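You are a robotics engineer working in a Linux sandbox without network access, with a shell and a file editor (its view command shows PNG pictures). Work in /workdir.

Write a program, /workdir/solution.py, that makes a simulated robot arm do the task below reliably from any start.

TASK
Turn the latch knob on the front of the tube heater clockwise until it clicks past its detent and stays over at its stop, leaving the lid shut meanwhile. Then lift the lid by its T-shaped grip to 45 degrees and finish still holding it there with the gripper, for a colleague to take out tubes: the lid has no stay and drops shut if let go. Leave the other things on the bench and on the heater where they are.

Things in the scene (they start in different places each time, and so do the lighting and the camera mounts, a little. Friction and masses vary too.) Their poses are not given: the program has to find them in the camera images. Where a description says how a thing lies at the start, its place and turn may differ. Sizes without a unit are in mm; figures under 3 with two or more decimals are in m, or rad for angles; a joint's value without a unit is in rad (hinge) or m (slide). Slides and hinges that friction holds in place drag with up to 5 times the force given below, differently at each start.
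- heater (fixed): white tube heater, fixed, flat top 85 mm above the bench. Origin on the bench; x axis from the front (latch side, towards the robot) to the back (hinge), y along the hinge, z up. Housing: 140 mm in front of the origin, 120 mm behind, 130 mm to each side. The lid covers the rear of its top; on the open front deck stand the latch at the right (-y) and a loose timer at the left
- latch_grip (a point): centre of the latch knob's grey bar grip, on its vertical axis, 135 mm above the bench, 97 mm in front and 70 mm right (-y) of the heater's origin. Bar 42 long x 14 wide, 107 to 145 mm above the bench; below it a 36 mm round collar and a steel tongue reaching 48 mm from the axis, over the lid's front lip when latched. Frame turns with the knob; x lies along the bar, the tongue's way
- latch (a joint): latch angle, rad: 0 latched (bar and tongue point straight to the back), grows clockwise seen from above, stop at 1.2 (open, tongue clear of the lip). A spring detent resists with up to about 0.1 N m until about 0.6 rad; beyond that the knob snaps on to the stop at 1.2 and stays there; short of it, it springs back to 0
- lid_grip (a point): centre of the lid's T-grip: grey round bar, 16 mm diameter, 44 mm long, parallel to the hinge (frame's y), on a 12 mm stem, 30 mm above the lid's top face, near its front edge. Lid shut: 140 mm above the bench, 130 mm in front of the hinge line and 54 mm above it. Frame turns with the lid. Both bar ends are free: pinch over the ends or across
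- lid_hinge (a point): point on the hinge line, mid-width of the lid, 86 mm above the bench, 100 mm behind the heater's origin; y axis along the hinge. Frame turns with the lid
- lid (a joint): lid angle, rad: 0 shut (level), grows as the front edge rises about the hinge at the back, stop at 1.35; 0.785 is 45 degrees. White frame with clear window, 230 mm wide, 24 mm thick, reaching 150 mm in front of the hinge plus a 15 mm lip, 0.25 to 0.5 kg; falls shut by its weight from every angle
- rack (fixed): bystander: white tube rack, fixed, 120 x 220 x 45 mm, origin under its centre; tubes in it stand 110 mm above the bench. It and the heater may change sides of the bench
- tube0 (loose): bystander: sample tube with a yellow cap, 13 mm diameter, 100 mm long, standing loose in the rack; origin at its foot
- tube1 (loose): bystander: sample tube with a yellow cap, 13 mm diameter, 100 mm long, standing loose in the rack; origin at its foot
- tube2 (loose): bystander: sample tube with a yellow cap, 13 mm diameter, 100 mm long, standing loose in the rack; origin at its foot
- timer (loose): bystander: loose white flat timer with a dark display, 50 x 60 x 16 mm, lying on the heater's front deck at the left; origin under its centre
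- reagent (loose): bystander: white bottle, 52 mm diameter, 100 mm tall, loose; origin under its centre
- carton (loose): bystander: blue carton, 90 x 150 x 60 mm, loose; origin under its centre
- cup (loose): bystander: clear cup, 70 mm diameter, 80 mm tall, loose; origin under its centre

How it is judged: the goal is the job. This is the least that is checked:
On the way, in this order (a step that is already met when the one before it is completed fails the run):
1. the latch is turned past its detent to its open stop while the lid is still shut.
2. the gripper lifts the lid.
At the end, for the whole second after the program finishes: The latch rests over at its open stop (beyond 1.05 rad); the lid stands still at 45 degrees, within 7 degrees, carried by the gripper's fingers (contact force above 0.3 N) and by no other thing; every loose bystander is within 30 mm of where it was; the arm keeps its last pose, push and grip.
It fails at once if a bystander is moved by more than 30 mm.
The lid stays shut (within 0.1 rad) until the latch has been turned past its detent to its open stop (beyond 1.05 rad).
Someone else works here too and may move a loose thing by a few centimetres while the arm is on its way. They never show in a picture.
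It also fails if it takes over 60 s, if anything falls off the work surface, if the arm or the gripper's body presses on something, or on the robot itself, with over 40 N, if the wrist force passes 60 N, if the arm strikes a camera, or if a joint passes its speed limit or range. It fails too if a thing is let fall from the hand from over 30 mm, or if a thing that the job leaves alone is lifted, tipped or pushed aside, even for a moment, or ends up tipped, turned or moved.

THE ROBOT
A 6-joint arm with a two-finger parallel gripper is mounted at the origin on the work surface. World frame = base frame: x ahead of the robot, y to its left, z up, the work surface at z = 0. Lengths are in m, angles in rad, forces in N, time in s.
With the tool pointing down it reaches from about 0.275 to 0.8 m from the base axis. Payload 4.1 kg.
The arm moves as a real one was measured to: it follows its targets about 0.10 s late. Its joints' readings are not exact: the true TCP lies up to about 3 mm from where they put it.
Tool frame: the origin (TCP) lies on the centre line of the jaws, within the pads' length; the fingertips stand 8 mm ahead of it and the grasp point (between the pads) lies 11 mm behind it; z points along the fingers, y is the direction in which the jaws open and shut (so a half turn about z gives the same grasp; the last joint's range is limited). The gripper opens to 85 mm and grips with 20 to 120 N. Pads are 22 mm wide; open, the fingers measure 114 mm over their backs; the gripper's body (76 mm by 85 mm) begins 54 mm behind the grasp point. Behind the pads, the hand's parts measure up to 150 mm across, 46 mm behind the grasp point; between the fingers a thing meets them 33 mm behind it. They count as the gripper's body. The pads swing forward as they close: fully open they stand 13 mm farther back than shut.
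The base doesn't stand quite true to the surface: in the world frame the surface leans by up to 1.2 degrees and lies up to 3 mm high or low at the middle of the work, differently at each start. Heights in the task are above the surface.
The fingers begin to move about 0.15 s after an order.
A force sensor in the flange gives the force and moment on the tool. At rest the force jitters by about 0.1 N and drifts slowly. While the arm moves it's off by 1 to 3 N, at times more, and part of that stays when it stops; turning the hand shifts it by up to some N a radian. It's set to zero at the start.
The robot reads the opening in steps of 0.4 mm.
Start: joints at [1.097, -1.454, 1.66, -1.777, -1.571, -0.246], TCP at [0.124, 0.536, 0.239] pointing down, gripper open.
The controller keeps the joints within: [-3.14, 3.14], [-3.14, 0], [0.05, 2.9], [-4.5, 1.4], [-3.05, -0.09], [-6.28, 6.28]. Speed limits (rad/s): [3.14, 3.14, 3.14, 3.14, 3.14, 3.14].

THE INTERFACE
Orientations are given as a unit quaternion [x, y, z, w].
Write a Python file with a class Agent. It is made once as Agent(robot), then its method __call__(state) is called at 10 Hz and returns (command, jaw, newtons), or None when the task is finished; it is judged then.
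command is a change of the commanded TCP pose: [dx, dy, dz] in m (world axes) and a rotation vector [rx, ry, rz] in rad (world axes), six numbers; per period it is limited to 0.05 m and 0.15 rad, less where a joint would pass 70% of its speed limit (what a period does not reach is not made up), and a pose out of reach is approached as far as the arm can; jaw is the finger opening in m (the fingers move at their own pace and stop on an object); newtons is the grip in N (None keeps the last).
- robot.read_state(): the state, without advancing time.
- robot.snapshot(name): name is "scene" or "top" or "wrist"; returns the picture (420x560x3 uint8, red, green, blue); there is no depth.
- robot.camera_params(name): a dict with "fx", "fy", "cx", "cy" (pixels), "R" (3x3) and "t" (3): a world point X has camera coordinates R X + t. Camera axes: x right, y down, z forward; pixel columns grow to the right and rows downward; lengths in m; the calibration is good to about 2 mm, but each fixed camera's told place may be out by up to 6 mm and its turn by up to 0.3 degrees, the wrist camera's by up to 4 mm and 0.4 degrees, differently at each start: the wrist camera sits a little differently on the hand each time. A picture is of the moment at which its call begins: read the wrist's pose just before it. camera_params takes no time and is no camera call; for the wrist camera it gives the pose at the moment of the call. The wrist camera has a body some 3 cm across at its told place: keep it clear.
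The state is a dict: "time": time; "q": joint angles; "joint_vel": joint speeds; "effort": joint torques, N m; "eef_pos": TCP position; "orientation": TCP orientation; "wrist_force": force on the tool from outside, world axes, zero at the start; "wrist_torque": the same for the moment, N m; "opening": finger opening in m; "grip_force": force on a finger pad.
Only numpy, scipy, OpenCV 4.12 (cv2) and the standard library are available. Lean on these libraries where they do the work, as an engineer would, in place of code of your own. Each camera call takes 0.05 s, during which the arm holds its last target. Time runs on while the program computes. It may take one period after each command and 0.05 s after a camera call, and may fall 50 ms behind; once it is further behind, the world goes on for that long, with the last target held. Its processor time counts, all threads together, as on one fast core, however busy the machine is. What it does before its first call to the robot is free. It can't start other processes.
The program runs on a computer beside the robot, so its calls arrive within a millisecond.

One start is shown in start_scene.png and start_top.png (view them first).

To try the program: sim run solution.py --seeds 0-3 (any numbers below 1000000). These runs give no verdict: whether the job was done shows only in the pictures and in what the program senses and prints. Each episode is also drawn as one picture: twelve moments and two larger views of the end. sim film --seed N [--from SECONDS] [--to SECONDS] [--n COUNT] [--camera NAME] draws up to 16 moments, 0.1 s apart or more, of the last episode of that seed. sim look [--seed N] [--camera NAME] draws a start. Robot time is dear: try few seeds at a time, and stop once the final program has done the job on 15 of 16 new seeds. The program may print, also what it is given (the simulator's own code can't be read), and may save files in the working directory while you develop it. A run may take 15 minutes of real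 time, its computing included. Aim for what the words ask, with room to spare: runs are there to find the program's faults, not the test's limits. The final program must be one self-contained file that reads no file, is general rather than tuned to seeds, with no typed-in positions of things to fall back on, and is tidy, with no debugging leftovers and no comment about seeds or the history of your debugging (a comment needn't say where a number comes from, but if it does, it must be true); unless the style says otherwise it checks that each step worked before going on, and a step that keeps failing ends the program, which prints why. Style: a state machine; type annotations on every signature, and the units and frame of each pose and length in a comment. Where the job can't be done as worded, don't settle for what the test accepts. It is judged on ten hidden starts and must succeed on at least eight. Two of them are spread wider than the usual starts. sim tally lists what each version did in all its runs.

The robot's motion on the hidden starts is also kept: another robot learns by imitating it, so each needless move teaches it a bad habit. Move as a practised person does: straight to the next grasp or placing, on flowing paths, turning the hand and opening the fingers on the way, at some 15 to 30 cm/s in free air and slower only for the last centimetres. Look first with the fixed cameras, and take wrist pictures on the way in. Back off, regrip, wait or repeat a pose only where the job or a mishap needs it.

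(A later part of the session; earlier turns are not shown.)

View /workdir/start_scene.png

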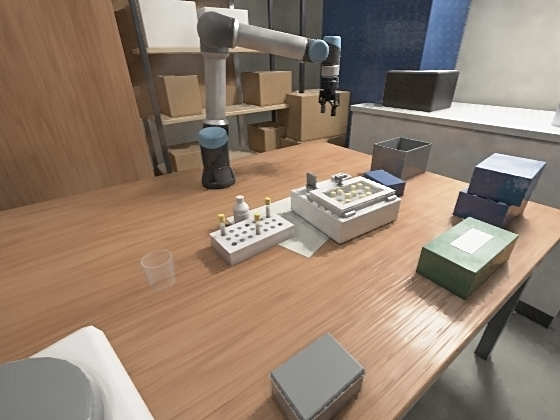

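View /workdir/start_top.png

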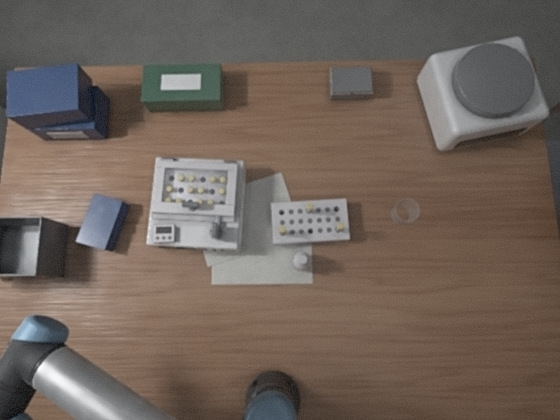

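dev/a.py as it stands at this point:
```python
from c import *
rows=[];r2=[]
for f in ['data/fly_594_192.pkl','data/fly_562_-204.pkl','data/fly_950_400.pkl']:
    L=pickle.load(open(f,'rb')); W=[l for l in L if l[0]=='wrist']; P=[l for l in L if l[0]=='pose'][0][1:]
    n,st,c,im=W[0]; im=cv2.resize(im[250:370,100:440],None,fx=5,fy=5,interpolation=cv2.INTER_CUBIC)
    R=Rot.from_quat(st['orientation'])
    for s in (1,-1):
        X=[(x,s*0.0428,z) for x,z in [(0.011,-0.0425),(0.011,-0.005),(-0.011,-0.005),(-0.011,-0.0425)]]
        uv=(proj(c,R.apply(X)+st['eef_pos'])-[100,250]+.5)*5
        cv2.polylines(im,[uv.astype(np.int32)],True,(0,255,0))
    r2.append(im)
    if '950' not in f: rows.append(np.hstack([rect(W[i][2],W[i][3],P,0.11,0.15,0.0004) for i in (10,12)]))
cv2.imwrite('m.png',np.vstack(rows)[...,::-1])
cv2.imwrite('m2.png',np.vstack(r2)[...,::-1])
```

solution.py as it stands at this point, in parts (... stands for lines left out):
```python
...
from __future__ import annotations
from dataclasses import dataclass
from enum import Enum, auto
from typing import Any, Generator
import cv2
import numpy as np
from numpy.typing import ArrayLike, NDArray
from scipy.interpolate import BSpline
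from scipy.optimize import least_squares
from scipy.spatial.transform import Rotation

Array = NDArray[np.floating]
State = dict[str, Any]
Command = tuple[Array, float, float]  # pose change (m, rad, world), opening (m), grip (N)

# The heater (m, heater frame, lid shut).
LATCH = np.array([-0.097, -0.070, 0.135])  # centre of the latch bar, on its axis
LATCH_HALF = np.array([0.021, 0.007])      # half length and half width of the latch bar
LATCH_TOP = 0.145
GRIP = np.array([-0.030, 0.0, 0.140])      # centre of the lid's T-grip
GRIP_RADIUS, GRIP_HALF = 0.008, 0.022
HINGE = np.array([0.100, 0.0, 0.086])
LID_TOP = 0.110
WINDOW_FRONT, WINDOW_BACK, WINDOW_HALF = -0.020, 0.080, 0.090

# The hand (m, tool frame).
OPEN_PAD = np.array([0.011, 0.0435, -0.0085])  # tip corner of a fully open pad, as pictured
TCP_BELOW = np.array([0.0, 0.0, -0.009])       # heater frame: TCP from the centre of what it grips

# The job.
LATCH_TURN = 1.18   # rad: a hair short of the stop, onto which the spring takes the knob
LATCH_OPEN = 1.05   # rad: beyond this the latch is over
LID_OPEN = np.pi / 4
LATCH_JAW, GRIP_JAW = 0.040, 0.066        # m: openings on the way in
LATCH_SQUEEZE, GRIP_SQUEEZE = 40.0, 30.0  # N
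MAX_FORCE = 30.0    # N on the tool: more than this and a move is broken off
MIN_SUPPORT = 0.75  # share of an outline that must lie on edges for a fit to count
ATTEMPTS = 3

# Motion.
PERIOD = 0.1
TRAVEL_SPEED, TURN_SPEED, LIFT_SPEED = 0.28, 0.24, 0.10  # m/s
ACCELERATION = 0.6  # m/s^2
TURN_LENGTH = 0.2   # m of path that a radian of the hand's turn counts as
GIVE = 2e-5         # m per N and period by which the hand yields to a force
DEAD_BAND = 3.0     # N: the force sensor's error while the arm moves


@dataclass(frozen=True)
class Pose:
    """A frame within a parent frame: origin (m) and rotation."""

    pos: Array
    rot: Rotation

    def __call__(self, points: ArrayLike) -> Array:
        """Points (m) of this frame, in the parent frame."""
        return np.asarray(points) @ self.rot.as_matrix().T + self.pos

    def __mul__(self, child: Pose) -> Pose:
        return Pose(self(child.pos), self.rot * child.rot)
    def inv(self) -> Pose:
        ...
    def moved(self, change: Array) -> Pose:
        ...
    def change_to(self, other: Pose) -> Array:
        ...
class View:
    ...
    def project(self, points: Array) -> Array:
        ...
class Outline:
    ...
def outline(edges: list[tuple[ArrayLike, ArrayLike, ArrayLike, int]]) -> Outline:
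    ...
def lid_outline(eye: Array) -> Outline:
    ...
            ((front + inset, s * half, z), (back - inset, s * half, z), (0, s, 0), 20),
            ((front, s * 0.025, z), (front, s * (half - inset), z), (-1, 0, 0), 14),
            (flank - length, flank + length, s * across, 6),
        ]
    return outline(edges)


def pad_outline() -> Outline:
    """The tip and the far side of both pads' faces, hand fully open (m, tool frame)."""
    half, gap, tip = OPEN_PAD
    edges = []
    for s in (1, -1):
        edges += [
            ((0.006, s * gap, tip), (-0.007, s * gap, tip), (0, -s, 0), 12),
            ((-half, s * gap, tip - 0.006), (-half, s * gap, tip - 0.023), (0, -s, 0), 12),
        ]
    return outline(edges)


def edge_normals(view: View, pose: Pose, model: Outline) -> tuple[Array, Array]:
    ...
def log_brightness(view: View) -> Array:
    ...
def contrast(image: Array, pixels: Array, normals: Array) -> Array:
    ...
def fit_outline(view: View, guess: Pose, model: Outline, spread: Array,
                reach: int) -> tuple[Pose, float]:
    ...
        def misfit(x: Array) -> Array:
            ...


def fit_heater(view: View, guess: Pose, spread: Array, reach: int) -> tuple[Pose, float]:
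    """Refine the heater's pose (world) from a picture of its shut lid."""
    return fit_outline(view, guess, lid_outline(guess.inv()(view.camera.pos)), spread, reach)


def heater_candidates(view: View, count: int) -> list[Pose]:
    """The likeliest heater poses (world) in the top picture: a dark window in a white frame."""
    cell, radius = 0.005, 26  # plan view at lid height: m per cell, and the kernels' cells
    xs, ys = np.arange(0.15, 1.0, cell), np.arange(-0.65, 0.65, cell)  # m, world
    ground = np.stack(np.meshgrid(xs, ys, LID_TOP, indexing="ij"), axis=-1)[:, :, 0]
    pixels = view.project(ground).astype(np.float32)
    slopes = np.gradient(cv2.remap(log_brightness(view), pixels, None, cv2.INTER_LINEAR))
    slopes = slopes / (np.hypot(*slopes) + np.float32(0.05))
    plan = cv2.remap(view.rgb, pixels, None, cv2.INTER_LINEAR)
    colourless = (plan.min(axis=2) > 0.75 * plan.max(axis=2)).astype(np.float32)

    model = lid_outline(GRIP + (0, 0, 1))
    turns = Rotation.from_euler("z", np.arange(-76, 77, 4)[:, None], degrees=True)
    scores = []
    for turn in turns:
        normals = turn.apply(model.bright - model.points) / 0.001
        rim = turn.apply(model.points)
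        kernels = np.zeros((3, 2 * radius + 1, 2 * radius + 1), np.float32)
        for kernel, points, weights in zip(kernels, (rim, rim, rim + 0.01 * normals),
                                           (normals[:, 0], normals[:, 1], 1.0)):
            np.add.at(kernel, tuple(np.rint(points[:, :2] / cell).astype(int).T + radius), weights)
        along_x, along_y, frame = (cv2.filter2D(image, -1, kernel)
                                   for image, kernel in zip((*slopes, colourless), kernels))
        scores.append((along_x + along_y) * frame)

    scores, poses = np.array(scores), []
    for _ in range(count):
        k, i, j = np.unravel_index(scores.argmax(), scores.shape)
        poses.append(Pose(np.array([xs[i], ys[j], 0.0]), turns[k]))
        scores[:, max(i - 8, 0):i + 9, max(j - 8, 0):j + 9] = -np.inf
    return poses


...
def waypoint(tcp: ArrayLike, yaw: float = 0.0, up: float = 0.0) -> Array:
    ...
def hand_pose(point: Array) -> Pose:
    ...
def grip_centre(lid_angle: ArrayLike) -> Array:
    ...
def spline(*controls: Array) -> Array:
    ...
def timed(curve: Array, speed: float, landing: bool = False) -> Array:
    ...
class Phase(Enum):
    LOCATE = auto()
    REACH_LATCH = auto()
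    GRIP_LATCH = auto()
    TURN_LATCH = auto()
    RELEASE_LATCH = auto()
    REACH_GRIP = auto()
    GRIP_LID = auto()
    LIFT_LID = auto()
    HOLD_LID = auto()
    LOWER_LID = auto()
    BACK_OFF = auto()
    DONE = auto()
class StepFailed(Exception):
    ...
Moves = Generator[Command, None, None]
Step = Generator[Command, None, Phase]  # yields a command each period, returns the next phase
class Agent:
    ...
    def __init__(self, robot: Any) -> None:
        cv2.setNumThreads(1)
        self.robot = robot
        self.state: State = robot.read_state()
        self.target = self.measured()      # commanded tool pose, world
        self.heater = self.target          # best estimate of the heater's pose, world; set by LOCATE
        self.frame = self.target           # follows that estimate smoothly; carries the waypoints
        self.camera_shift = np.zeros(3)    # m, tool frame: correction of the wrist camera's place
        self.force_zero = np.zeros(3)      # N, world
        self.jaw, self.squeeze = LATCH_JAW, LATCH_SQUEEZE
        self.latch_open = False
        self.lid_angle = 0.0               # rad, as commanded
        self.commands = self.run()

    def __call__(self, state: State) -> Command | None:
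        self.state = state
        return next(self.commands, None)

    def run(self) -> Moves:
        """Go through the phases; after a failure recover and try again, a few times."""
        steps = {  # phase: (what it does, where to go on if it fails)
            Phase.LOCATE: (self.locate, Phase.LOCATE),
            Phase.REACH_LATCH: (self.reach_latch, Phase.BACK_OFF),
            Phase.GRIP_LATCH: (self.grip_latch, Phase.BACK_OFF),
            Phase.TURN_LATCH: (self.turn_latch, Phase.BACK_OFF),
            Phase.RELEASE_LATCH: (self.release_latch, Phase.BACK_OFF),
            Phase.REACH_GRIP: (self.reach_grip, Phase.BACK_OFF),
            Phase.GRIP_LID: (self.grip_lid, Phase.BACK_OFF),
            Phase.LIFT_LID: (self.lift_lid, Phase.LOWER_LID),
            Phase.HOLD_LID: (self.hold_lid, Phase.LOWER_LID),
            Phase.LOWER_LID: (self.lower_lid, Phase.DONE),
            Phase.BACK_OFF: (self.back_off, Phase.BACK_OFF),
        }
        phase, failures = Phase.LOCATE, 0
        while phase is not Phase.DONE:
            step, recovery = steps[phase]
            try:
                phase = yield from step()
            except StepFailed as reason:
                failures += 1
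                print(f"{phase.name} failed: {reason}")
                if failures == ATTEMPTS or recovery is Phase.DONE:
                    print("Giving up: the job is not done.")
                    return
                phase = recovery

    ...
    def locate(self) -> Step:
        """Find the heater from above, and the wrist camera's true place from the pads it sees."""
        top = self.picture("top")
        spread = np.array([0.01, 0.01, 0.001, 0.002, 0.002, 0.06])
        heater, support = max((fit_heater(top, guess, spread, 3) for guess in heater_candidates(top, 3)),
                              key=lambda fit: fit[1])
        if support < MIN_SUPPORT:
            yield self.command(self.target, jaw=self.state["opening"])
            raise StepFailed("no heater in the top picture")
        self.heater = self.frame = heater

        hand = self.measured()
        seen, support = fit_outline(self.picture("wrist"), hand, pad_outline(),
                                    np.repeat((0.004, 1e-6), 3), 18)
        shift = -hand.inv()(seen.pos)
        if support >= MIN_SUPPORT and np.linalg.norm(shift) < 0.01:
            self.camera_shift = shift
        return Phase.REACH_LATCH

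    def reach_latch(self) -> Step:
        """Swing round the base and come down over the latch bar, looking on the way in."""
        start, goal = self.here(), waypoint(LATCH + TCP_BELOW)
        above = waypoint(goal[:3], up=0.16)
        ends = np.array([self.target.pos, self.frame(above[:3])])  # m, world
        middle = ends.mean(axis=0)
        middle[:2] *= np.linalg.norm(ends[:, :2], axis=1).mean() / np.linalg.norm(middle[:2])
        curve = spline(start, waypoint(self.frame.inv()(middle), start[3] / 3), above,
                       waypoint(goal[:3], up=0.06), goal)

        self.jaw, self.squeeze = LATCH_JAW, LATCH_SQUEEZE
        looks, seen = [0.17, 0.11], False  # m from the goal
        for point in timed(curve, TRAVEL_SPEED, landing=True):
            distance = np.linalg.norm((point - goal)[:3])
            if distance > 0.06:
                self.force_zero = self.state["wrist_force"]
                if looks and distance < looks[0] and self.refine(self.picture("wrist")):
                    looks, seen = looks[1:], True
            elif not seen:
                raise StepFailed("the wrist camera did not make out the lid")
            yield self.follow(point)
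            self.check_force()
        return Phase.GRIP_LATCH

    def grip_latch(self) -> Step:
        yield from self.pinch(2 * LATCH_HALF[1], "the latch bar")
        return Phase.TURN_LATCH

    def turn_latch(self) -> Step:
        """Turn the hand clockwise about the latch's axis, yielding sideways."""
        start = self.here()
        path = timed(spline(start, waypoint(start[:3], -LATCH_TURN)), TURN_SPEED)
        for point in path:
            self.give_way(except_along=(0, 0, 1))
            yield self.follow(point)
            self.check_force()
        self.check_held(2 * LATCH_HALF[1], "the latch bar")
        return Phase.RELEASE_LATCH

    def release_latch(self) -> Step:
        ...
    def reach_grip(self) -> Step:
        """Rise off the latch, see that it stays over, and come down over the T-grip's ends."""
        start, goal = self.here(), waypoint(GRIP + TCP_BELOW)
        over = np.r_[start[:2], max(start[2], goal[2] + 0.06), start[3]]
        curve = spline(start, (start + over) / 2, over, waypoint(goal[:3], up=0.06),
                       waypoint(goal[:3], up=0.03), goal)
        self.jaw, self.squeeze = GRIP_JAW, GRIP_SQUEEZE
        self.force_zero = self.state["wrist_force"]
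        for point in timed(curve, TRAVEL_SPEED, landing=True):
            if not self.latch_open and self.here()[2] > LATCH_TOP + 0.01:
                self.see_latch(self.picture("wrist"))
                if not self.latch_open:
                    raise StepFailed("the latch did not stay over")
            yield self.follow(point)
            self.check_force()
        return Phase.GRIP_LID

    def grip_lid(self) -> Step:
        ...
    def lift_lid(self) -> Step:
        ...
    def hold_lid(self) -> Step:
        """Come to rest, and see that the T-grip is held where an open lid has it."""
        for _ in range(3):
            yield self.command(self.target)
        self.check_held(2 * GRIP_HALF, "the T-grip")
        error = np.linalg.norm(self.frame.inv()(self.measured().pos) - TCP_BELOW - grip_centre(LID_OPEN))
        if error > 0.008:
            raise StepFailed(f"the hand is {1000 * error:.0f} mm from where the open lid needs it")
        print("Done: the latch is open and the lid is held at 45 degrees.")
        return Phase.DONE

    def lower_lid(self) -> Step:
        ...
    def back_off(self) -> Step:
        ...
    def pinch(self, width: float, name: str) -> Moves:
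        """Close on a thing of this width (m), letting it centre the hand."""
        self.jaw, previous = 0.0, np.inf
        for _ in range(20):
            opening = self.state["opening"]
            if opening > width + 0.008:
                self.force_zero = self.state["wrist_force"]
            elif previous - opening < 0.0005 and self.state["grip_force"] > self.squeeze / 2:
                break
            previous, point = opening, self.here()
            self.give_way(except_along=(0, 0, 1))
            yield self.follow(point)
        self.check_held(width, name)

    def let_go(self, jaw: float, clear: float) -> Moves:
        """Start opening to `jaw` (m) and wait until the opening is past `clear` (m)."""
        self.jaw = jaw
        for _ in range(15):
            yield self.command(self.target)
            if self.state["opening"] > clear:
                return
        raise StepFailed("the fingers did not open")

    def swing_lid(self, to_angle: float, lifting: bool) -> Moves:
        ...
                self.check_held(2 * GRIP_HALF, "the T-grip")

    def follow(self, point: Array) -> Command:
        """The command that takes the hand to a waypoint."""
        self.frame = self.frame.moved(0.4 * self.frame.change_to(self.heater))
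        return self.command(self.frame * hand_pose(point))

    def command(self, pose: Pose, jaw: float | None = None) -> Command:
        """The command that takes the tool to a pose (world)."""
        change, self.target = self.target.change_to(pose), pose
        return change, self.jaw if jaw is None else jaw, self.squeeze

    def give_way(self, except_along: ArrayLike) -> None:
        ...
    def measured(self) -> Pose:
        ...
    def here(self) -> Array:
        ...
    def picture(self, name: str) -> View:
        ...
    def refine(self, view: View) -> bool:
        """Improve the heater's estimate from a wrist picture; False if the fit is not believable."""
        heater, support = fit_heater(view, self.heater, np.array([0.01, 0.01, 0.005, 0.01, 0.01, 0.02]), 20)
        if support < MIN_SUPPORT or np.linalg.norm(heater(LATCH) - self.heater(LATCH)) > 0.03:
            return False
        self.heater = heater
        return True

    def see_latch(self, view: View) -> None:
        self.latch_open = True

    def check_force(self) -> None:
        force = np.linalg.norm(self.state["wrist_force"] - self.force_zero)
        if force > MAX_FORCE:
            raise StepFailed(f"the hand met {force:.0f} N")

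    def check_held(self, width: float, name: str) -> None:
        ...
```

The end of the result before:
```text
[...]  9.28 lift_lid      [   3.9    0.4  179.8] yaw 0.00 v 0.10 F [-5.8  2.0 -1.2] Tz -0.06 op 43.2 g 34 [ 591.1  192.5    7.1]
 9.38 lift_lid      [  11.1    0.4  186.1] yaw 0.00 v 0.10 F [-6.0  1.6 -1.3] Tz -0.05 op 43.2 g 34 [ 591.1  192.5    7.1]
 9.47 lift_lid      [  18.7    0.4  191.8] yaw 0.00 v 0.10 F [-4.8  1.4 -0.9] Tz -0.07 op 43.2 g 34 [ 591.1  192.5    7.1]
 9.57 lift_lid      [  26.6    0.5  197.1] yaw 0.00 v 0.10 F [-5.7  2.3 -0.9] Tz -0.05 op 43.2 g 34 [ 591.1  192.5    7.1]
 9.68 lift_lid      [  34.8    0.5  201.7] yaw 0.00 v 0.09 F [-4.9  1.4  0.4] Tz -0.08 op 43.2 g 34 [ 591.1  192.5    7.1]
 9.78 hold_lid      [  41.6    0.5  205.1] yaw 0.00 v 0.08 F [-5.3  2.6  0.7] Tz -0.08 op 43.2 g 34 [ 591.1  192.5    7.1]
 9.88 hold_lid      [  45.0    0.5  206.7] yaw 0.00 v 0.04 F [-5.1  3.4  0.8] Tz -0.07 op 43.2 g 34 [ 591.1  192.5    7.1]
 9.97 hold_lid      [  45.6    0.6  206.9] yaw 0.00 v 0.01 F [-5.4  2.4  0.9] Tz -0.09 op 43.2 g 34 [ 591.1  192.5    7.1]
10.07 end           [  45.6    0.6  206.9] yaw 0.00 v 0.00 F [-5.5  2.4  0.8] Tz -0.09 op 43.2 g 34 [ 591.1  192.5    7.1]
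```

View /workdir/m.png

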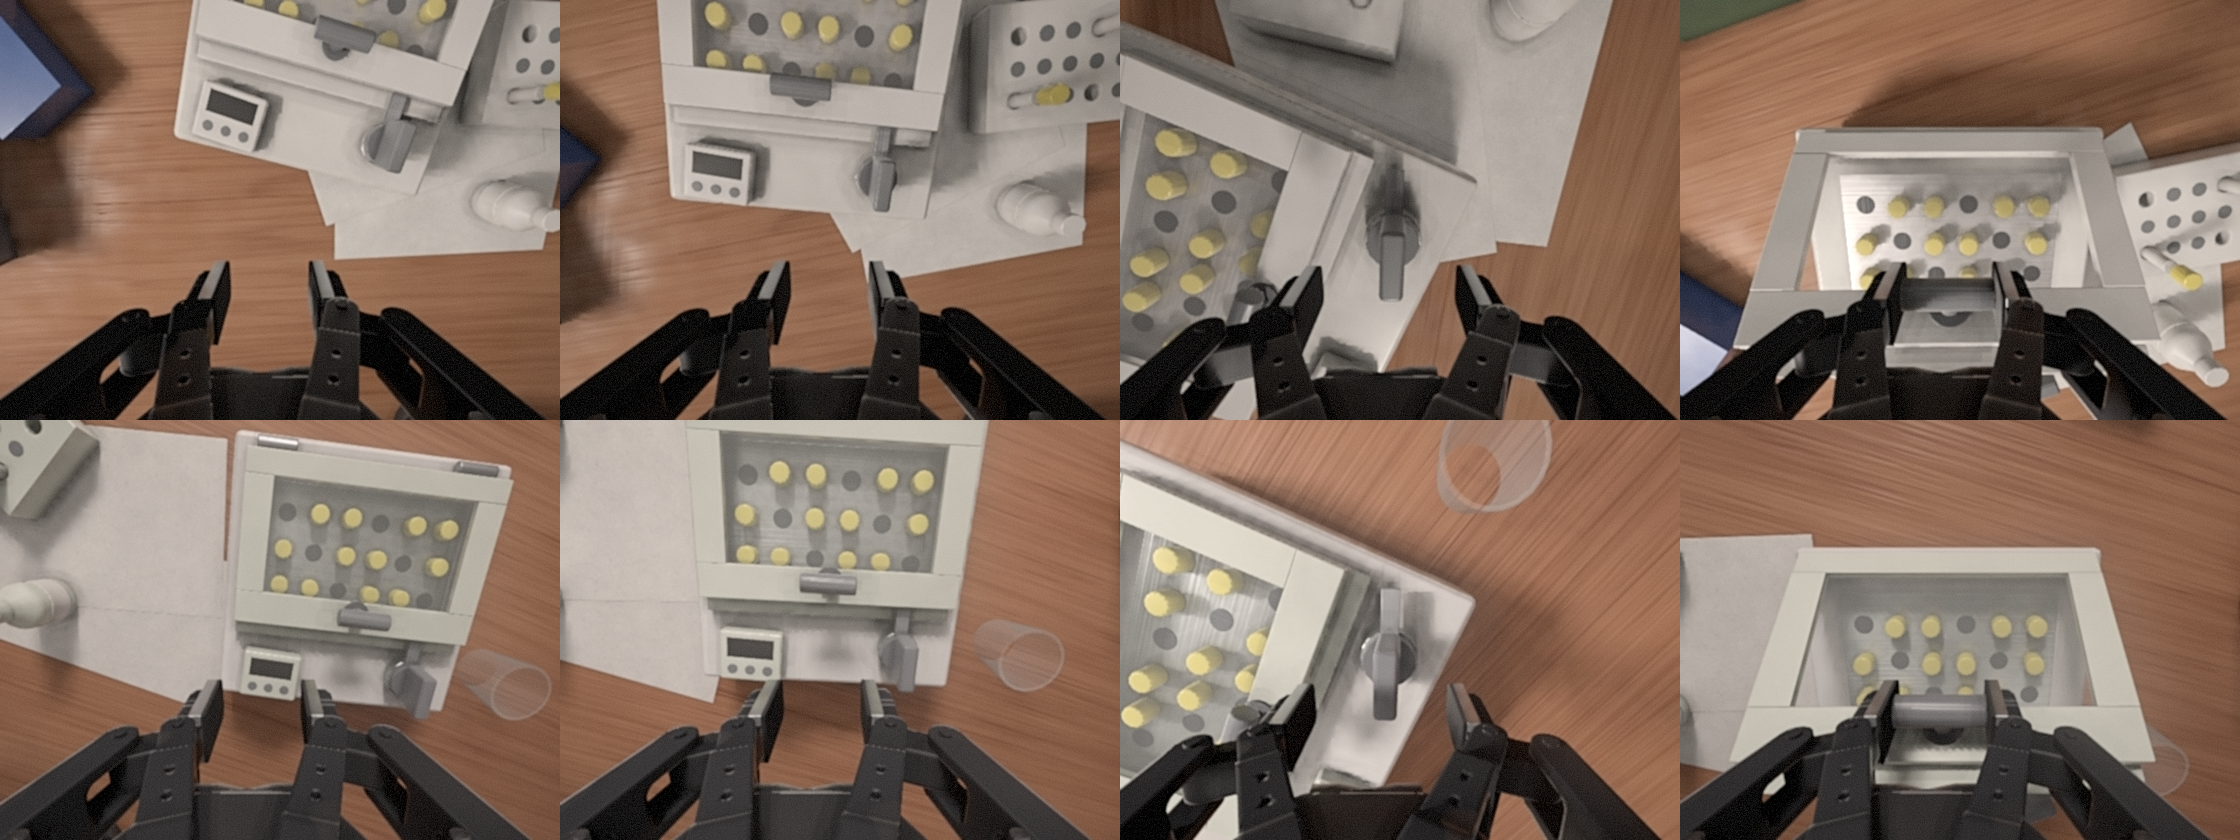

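```bash
cd /workdir; cat > dev/t5.py <<'E'
import sys; sys.path.insert(0,'.')
from solution import *
import pickle,glob,c as C
np.set_printoptions(suppress=True,linewidth=200,precision=2)
def mk(c,im): return View(im,C.K(c),Pose(-c['R'].T@c['t'],Rotation.from_matrix(c['R'].T)))
def cases():
    out=[]
    for f in sorted(glob.glob('data/run_*')):
        L=pickle.load(open(f,'rb')); V=[v for v in L['views'] if v[0]=='wrist']
        v=V[-2]; out.append((View(v[2],v[3],Pose(v[4],Rotation.from_quat(v[5]))),Pose(v[6],Rotation.from_quat(v[7])),1.2))
    for f in ['data/fly_562_-204.pkl','data/fly_594_192.pkl']+sorted(glob.glob('data/cal*')):
        L=pickle.load(open(f,'rb')); v=mk(*L[0][2:]); p,q=fit_heater(v,heater_candidates(v,1)[0],np.array([.01,.01,.001,.002,.002,.06]),3)
        W=[l for l in L if l[0]=='wrist']
        for i in ((7,10,11) if 'fly' in f else (3,4)):
            v=mk(*W[i][2:]); p,q=fit_heater(v,p,np.array([.01,.01,.005,.01,.01,.02]),20); out.append((v,p,0.))
    return out
if __name__=='__main__':
    o=[]
    for v,H,a in cases():
        P=H*Pose(LATCH*(1,1,0),Rotation.from_euler('z',-a)); c=np.clip(v.project(P([0.01,0,0.12])).astype(int),(75,75),(485,345)); S=3
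        im=cv2.resize(v.rgb[c[1]-75:c[1]+75,c[0]-75:c[0]+75],None,fx=S,fy=S,interpolation=cv2.INTER_CUBIC)
        for X in ([(.021,.007,.145),(.021,-.007,.145),(-.021,-.007,.145),(-.021,.007,.145)],[(.048,.007,.101),(.048,-.007,.101),(.02,-.007,.101),(.02,.007,.101)]):
            cv2.polylines(im,[np.rint((v.project(P(X))-c+75.5)*S-.5).astype(np.int32)],True,(255,0,0))
        o.append(im)
    o+=[o[0]*0]*(15-len(o))
    cv2.imwrite('m.png',np.vstack([np.hstack(o[i:i+5]) for i in range(0,15,5)])[...,::-1])
E
python3 dev/t5.py
```

View /workdir/m.png

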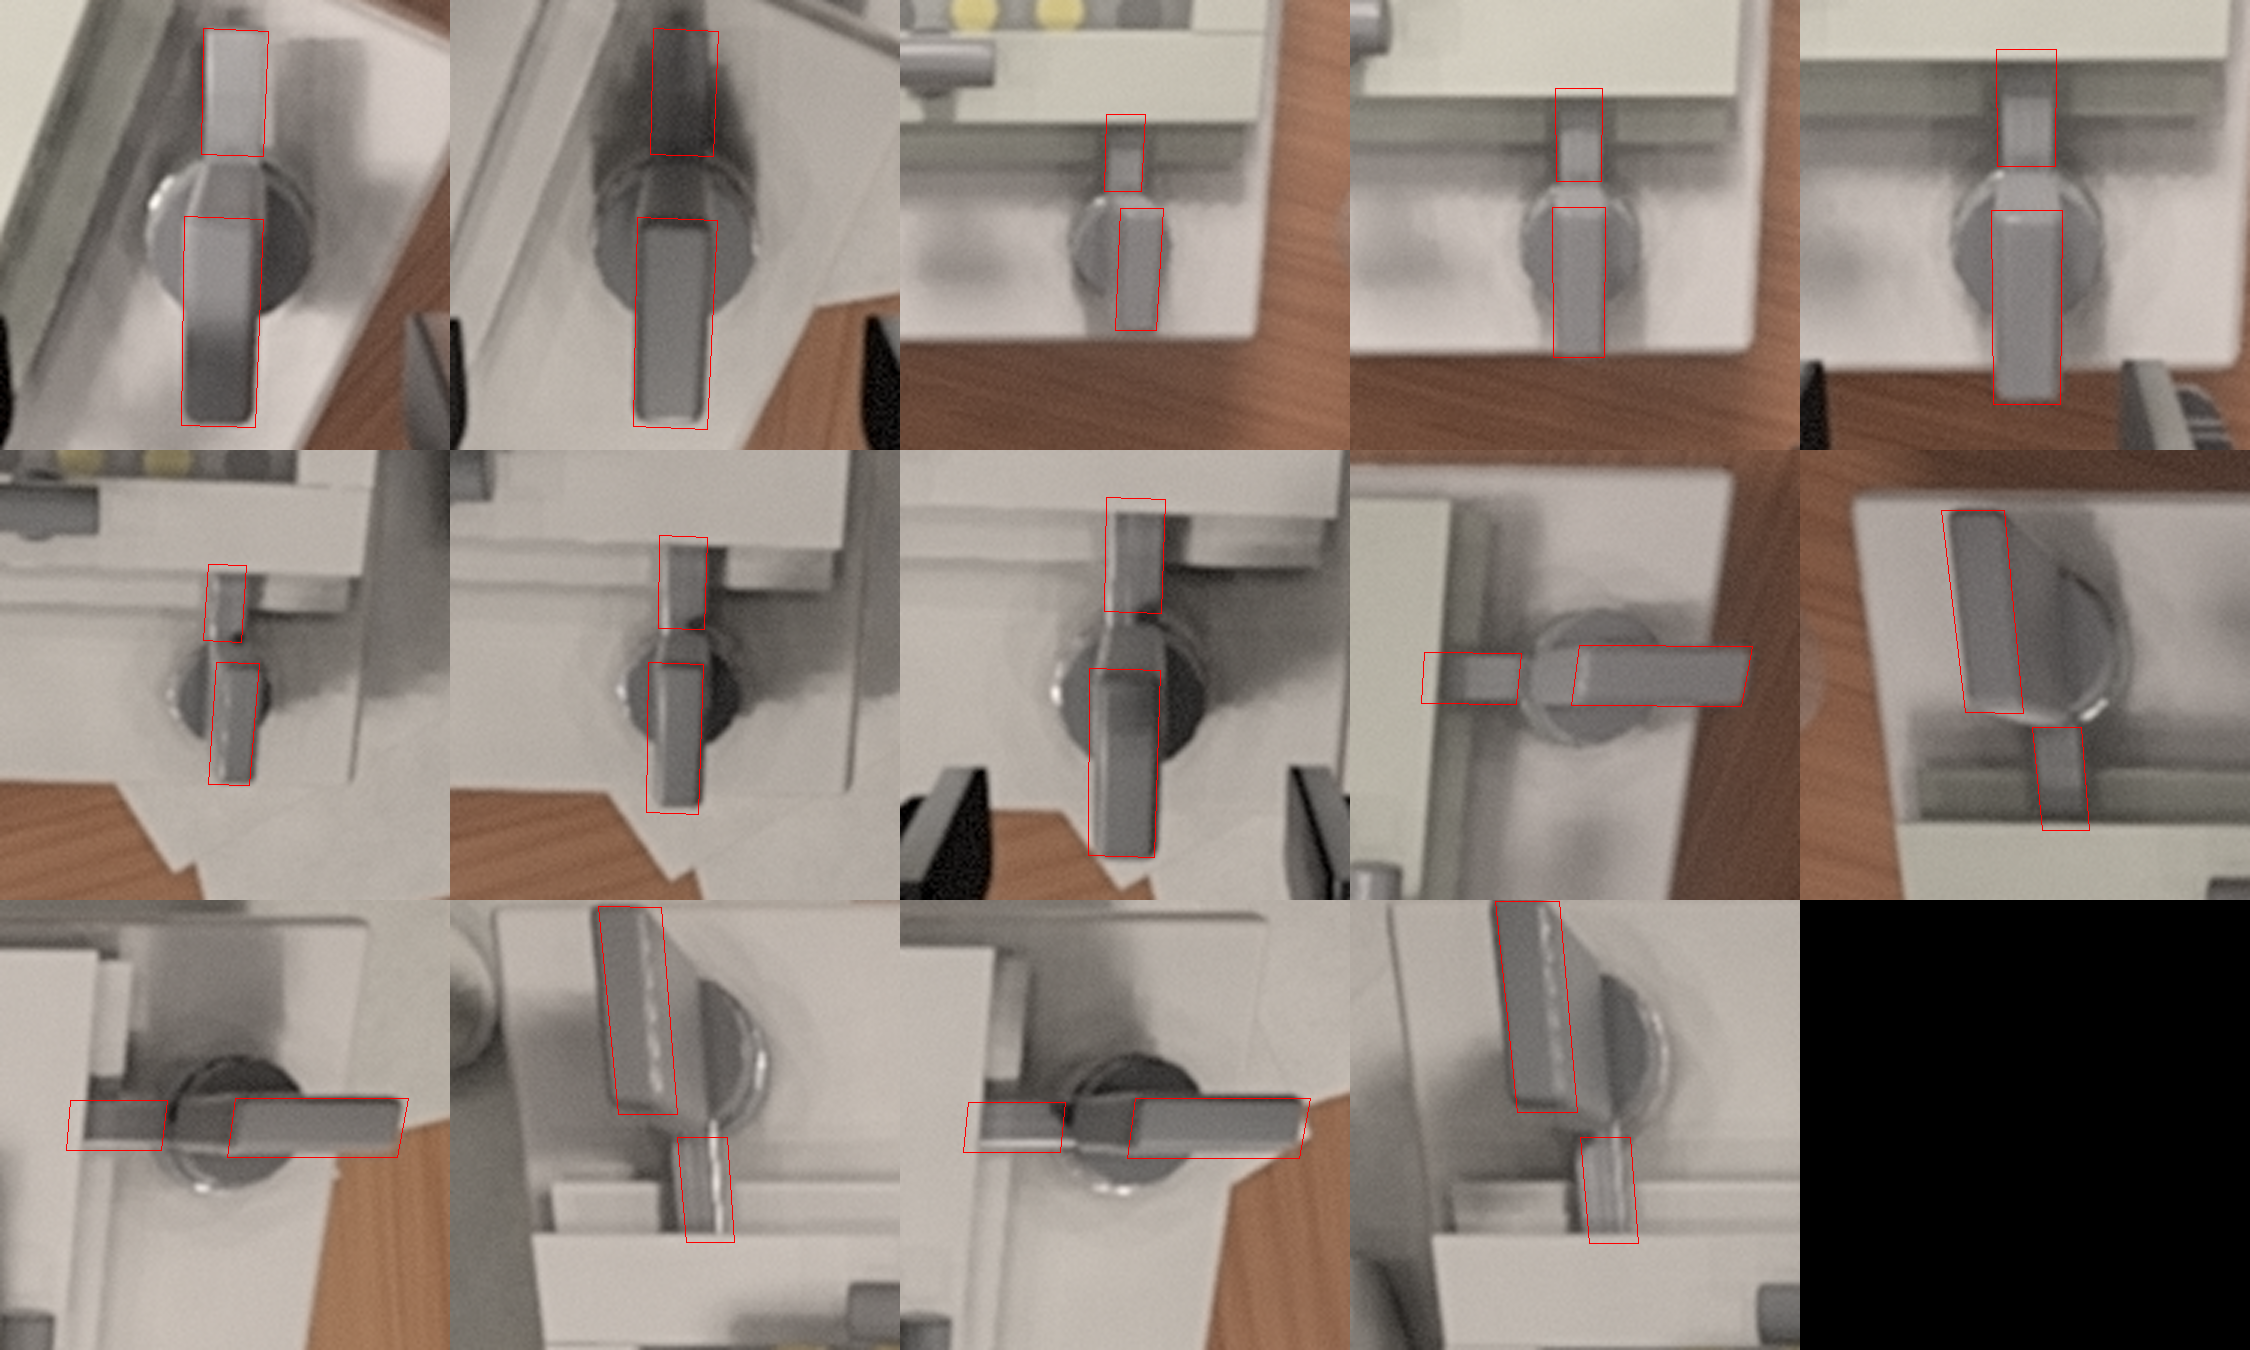

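```bash
cd /workdir; python3 - <<'E'
s=open('solution.py').read()
def rep(a,b):
    global s
    assert s.count(a)==1,(a,s.count(a)); s=s.replace(a,b)
rep('''LATCH_HALF = np.array([0.021, 0.007])      # half length and half width of the latch bar
LATCH_TOP = 0.145
''','''LATCH_WIDTH, LATCH_TOP, TONGUE_TOP = 0.014, 0.145, 0.101
''')
s=s.replace("2 * LATCH_HALF[1]","LATCH_WIDTH")
rep('''def pad_outline''','''def latch_outline(*spans: tuple[float, float, float]) -> Outline:
    """Both flanks of the latch over spans (from x, to x, height), in m, in the knob's frame:
    origin on the bench under its axis, x along the bar."""
    return outline([((start, s * LATCH_WIDTH / 2, z), (end, s * LATCH_WIDTH / 2, z), (0, s, 0), 12)
                    for start, end, z in spans for s in (1, -1)])


def knob_pose(heater: Pose, angle: float) -> Pose:
    """The knob's frame in the world at a latch angle (rad)."""
    return heater * Pose(LATCH * (1, 1, 0), Rotation.from_euler("z", -angle))


def pad_outline''')
rep('''def heater_candidates''','''def latch_angle(view: View, heater: Pose) -> float:
    """The latch angle (rad) at which the flanks of bar and tongue best lie on the picture's edges."""
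    image = log_brightness(view)
    model = latch_outline((-0.018, 0.018, LATCH_TOP), (0.024, 0.042, TONGUE_TOP))
    angles, offsets = np.arange(-0.1, 1.35, 0.05), np.arange(-3, 3.1, 0.5)  # rad; pixels
    scores = []
    for angle in angles:
        pixels, normals = edge_normals(view, knob_pose(heater, angle), model)
        rise = contrast(image, pixels[:, None] + offsets[:, None] * normals[:, None], normals)
        strength = np.clip(np.abs(rise), 0, 0.1)
        scores.append(sum(strength[model.edge == e].mean(axis=0).max() for e in np.unique(model.edge)))
    return float(angles[np.argmax(scores)])


def heater_candidates''')
rep('''LATCH_SQUEEZE, GRIP_SQUEEZE = 40.0, 30.0  # N''','SQUEEZE = 25.0      # N')
rep('LATCH_JAW, GRIP_JAW = 0.040, 0.066        #','LATCH_JAW, GRIP_JAW = 0.040, 0.066  #')
rep('''        self.jaw, self.squeeze = LATCH_JAW, LATCH_SQUEEZE
        self.latch_open''','''        self.jaw = self.state["opening"]   # m, as commanded
        self.latch_open''')
rep("self.jaw, self.squeeze = LATCH_JAW, LATCH_SQUEEZE","self.jaw = LATCH_JAW")
rep("self.jaw, self.squeeze = GRIP_JAW, GRIP_SQUEEZE","self.jaw = GRIP_JAW")
rep("self.squeeze / 2","SQUEEZE / 2")
rep("self.jaw if jaw is None else jaw, self.squeeze","self.jaw, SQUEEZE")
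rep("pose: Pose, jaw: float | None = None)","pose: Pose)")
rep('self.command(self.target, jaw=self.state["opening"])','self.command(self.target)')
rep("GIVE = 2e-5 ","GIVE = 3e-5 ")
rep("0.28, 0.24, 0.10","0.28, 0.26, 0.12")
a=s.index("        looks, seen = "); b=s.index("            yield self.follow(point)",a)
s=s[:a]+'''        lid_seen = bar_seen = False
        for point in timed(curve, TRAVEL_SPEED, landing=True):
            distance = np.linalg.norm((point - goal)[:3])  # m
            if distance > 0.06:
                self.force_zero = self.state["wrist_force"]
                if distance < 0.14 and not lid_seen:
                    lid_seen = self.refine(self.picture("wrist"))
            elif not lid_seen:
                raise StepFailed("the wrist camera did not make out the lid")
            elif distance > 0.02 and not bar_seen:
                bar_seen = self.centre_on_bar(self.picture("wrist"))
'''+s[b:]
a=s.index("    def see_latch"); b=s.index("    def check_force")
s=s[:a]+'''    def centre_on_bar(self, view: View) -> bool:
        """Correct the estimate sideways from a close view of the latch bar, where its flanks stand
        out against the deck; False if they do not."""
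        knob = knob_pose(self.heater, 0.0)
        seen, support = fit_outline(view, knob, latch_outline((-0.014, 0.0, LATCH_TOP)),
                                    np.array([0.002, 0.002, 1e-6, 1e-6, 1e-6, 1e-6]), 7)
        if support < MIN_SUPPORT:
            return False
        self.heater = self.heater * Pose(knob.inv()(seen.pos) * (0, 1, 0), Rotation.identity())
        return True

    def see_latch(self, view: View) -> None:
        self.latch_open = latch_angle(view, self.heater) > LATCH_OPEN

'''+s[b:]
a=s.index("        over = np.r_[start[:2], max("); b=s.index("        self.jaw = GRIP_JAW")
s=s[:a]+'''        over = np.r_[start[:2], max(start[2], goal[2] + 0.05), 0.7 * start[3]]
        curve = spline(start, np.r_[(start + over)[:3] / 2, start[3]], over,
                       waypoint(goal[:3], 0.1 * start[3], up=0.055), waypoint(goal[:3], up=0.03), goal)
'''+s[b:]
open('solution.py','w').write(s)
E
cat > dev/t6.py <<'E'
from t5 import *
import time,solution
for v,H,a in cases():
    t=time.process_time(); r=latch_angle(v,H); t=time.process_time()-t
    k=knob_pose(H,a); seen,q=fit_outline(v,k,latch_outline((-0.014,0,LATCH_TOP)),np.array([.002,.002,1e-6,1e-6,1e-6,1e-6]),7)
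    print(a,round(r,2),round(t,3),'bar',q,k.inv()(seen.pos)*1e3)
for f in sorted(glob.glob('data/run_*')):
    L=pickle.load(open(f,'rb')); V=[v for v in L['views'] if v[0]=='wrist']; w=V[-2]
    v=V[-3]; H=Pose(w[6],Rotation.from_quat(w[7])); v=View(v[2],v[3],Pose(v[4],Rotation.from_quat(v[5])))
    k=knob_pose(H,0); seen,q=fit_outline(v,k,latch_outline((-0.014,0,LATCH_TOP)),np.array([.002,.002,1e-6,1e-6,1e-6,1e-6]),7)
    print('vs force-centred',q,k.inv()(seen.pos)*1e3,latch_angle(v,H))
E
python3 dev/t6.py
python3 - <<'E'
s=open('/workdir/dev/logger.py').read()
s=s.replace("    def __call__","""    def centre_on_bar(s,v):
        o=s.heater; ok=super().centre_on_bar(v); print('bar',round(s.state['time'],2),ok,o.inv()(s.heater.pos)*1e3); return ok
    def see_latch(s,v):
        super().see_latch(v); print('latch open',s.latch_open)
    def __call__""")
open('/workdir/dev/logger.py','w').write(s)
E
```

```text
1.2 1.2 0.007 bar 0.7916666666666666 [-0. -0. -0.]
1.2 1.2 0.006 bar 1.0 [-0.    0.39  0.  ]
0.0 0.0 0.005 bar 0.4166666666666667 [-0.   -0.41  0.  ]
0.0 0.05 0.006 bar 0.5833333333333334 [ 0.   -0.65  0.  ]
0.0 0.0 0.006 bar 0.7083333333333334 [-0.  -0.4  0. ]
0.0 0.05 0.006 bar 0.8333333333333334 [-0.   -1.56  0.  ]
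0.0 0.0 0.006 bar 0.8333333333333334 [-0.   -1.38  0.01]
0.0 0.0 0.006 bar 1.0 [ 0.  -0.8  0. ]
0.0 0.0 0.006 bar 0.7083333333333334 [ 0.   -0.25  0.  ]
0.0 0.0 0.006 bar 0.5 [-0.    1.15 -0.01]
0.0 0.0 0.006 bar 0.7083333333333334 [ 0.   -0.53  0.  ]
0.0 0.05 0.006 bar 0.5 [-0.   -2.04  0.01]
0.0 0.0 0.006 bar 0.9583333333333334 [ 0.   -1.13  0.01]
0.0 0.05 0.006 bar 0.5416666666666666 [-0.   -1.31  0.01]
vs force-centred 0.7083333333333334 [ 0.    0.18 -0.  ] 0.0
vs force-centred 0.75 [-0.    0.89 -0.  ] 0.0
```

```bash
cd /workdir; python3 - <<'E'
s=open('solution.py').read()
def rep(a,b):
    global s
    assert s.count(a)==1,(a,s.count(a)); s=s.replace(a,b)
rep("(-0.014, 0.0, LATCH_TOP)","(-0.013, -0.003, LATCH_TOP)")
rep('''            elif distance > 0.02 and not bar_seen:
                bar_seen = self.centre_on_bar(self.picture("wrist"))
''','''            elif not bar_seen:
                self.centre_on_bar(self.picture("wrist"))
                bar_seen = True
''')
rep("def centre_on_bar(self, view: View) -> bool:","def centre_on_bar(self, view: View) -> None:")
rep('''latch bar, where its flanks stand
        out against the deck; False if they do not."""''','''latch bar, if its flanks stand
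        out against the deck."""''')
rep('''        if support < MIN_SUPPORT:
            return False
        self.heater = self.heater * Pose(knob.inv()(seen.pos) * (0, 1, 0), Rotation.identity())
        return True
''','''        if support >= MIN_SUPPORT:
            self.heater = self.heater * Pose(knob.inv()(seen.pos) * (0, 1, 0), Rotation.identity())
''')
open('solution.py','w').write(s)
E
cat > dev/rep.py <<'E'
import sys; sys.path.insert(0,'.')
from solution import *
import pickle,glob,os
np.set_printoptions(suppress=True,linewidth=200,precision=1)
fs=sorted(glob.glob('data/run_*'),key=os.path.getmtime)[-int(sys.argv[1]):]; o=[]
for f in fs:
    L=pickle.load(open(f,'rb')); S=L['steps']; pk={}
    for n,st,c,here,f0,fp,fq,tp in S: pk[n]=max(pk.get(n,0),np.linalg.norm(st['wrist_force']-f0))
    a=[s for s in S if s[0]=='grip_latch'][0]; b=S[-1]
    print(f,{k:round(float(v)) for k,v in pk.items() if k[:4] in('grip','turn','lift','hold')},'give',Rotation.from_quat(b[6]).inv().apply(b[5]-a[5])*1e3,'z %.1f'%(b[5][2]*1e3),'yaw %.0f'%np.degrees(Rotation.from_quat(b[6]).as_rotvec()[2]),'op %.1f'%(b[1]['opening']*1e3),end=' ')
    w=L['views'][-2]; v=View(w[2],w[3],Pose(w[4],Rotation.from_quat(w[5]))); H=Pose(w[6],Rotation.from_quat(w[7]))
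    im=v.rgb.copy()
    lid=lambda a: H*Pose(HINGE,Rotation.from_euler('y',a))*Pose(-HINGE,Rotation.identity())
    m=outline([((-.02,s*.115,.11),(.095,s*.115,.11),(0,s,0),30) for s in (1,-1)]+[((-.02,s*.09,.11),(.075,s*.09,.11),(0,s,0),30) for s in (1,-1)]+[((-.02,s*.07,.11),(-.02,s*.11,.11),(1,0,0),15) for s in (1,-1)])
    A=np.radians(np.arange(30,60,.25)); g=log_brightness(v); sc=[]
    for a in A:
        p,n=edge_normals(v,lid(a),m); r=np.clip(abs(contrast(g,p[:,None]+np.arange(-2,2.1,.5)[:,None]*n[:,None],n)),0,.15); sc.append(sum(r[m.edge==e].mean(0).max() for e in range(6)))
    print('lid by picture %.1f'%np.degrees(A[np.argmax(sc)]))
    for u in v.project(lid(LID_OPEN)(m.points)): cv2.circle(im,tuple(np.rint(u).astype(int)),1,(255,0,0),-1)
    w=L['views'][-1]; v=View(w[2],w[3],Pose(w[4],Rotation.from_quat(w[5]))); c=v.project(H([0,0,.12])).astype(int)
    o.append(np.hstack([im[90:,60:500],cv2.resize(v.rgb[c[1]-66:c[1]+66,c[0]-88:c[0]+88],(440,330),interpolation=cv2.INTER_CUBIC)]))
o+=[o[0]*0]*(len(o)%2)
cv2.imwrite('m.png',np.vstack([np.hstack(o[i:i+2]) for i in range(0,len(o),2)])[...,::-1])
E
cat solution.py dev/logger.py > dev/run.py; sim run dev/run.py --seeds 0,2,3,4 | grep -v drawn; python3 dev/rep.py 4
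```

View /workdir/m.png

```text
seed 0: ran (11.12 s, 0.38 s of it while the program computed)
  peaks (forces smoothed over 0.04 s; joint_speed as a share of its limit): {'wrist_N': 12.77, 'joint_speed': 0.38}
  printed:
    refine 2.67 True dlatch [-5.24  0.7   2.99] [  0.01   0.02 -17.25]
    bar 3.12 None [ 0.   -2.16  0.  ]
    latch open True
    Done: the latch is open and the lid is held at 45 degrees.
    run_598_194 shift [ 3.58 -2.26 -1.9 ]
seed 2: ran (11.01 s, 0.36 s of it while the program computed)
  peaks (forces smoothed over 0.04 s; joint_speed as a share of its limit): {'wrist_N': 15.44, 'joint_speed': 0.39}
  printed:
    refine 2.56 True dlatch [-6.12 -2.18  0.04] [  0.04  -0.09 -14.9 ]
    bar 3.01 None [-0.   -0.63 -0.  ]
    latch open True
    Done: the latch is open and the lid is held at 45 degrees.
    run_568_196 shift [ 4.38 -1.87 -3.68]
seed 3: ran (12.36 s, 0.36 s of it while the program computed)
  peaks (forces smoothed over 0.04 s; joint_speed as a share of its limit): {'wrist_N': 16.47, 'joint_speed': 0.39}
  printed:
    refine 3.86 False dlatch [0. 0. 0.] [ 0. -0.  3.]
    refine 4.01 True dlatch [ 0.71  6.04 -2.56] [-0.07 -0.28  2.55]
    bar 4.36 None [0. 0. 0.]
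    latch open True
    Done: the latch is open and the lid is held at 45 degrees.
    run_546_-215 shift [ 1.29 -1.46 -1.4 ]
seed 4: ran (11.16 s, 0.36 s of it while the program computed)
  peaks (forces smoothed over 0.04 s; joint_speed as a share of its limit): {'wrist_N': 8.37, 'joint_speed': 0.39}
  printed:
    refine 2.66 False dlatch [0. 0. 0.] [ -0.     0.01 -14.82]
    refine 2.81 True dlatch [5.4  3.8  2.44] [ -0.02   0.03 -14.66]
    bar 3.16 None [ 0.   -0.64  0.  ]
    latch open True
    Done: the latch is open and the lid is held at 45 degrees.
    run_613_207 shift [ 1.   -1.32 -6.34]
4 run
data/run_598_194.pkl {'grip_latch': 7, 'turn_latch': 8, 'grip_lid': 23, 'lift_lid': 9, 'hold_lid': 6} give [-0.4 -0.1  0. ] z 3.0 yaw -17 op 43.5 lid by picture 44.8
data/run_546_-215.pkl {'grip_latch': 17, 'turn_latch': 15, 'grip_lid': 9, 'lift_lid': 11, 'hold_lid': 6} give [-0.7 -1.4  0.6] z -1.6 yaw 3 op 43.5 lid by picture 42.8
data/run_568_196.pkl {'grip_latch': 4, 'turn_latch': 10, 'grip_lid': 27, 'lift_lid': 10, 'hold_lid': 7} give [-0.8  1.1  0.1] z 0.3 yaw -15 op 43.5 lid by picture 38.2
data/run_613_207.pkl {'grip_latch': 8, 'turn_latch': 7, 'grip_lid': 3, 'lift_lid': 7, 'hold_lid': 6} give [ 0.  -0.1 -0.1] z 2.1 yaw -15 op 43.5 lid by picture 43.8
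```

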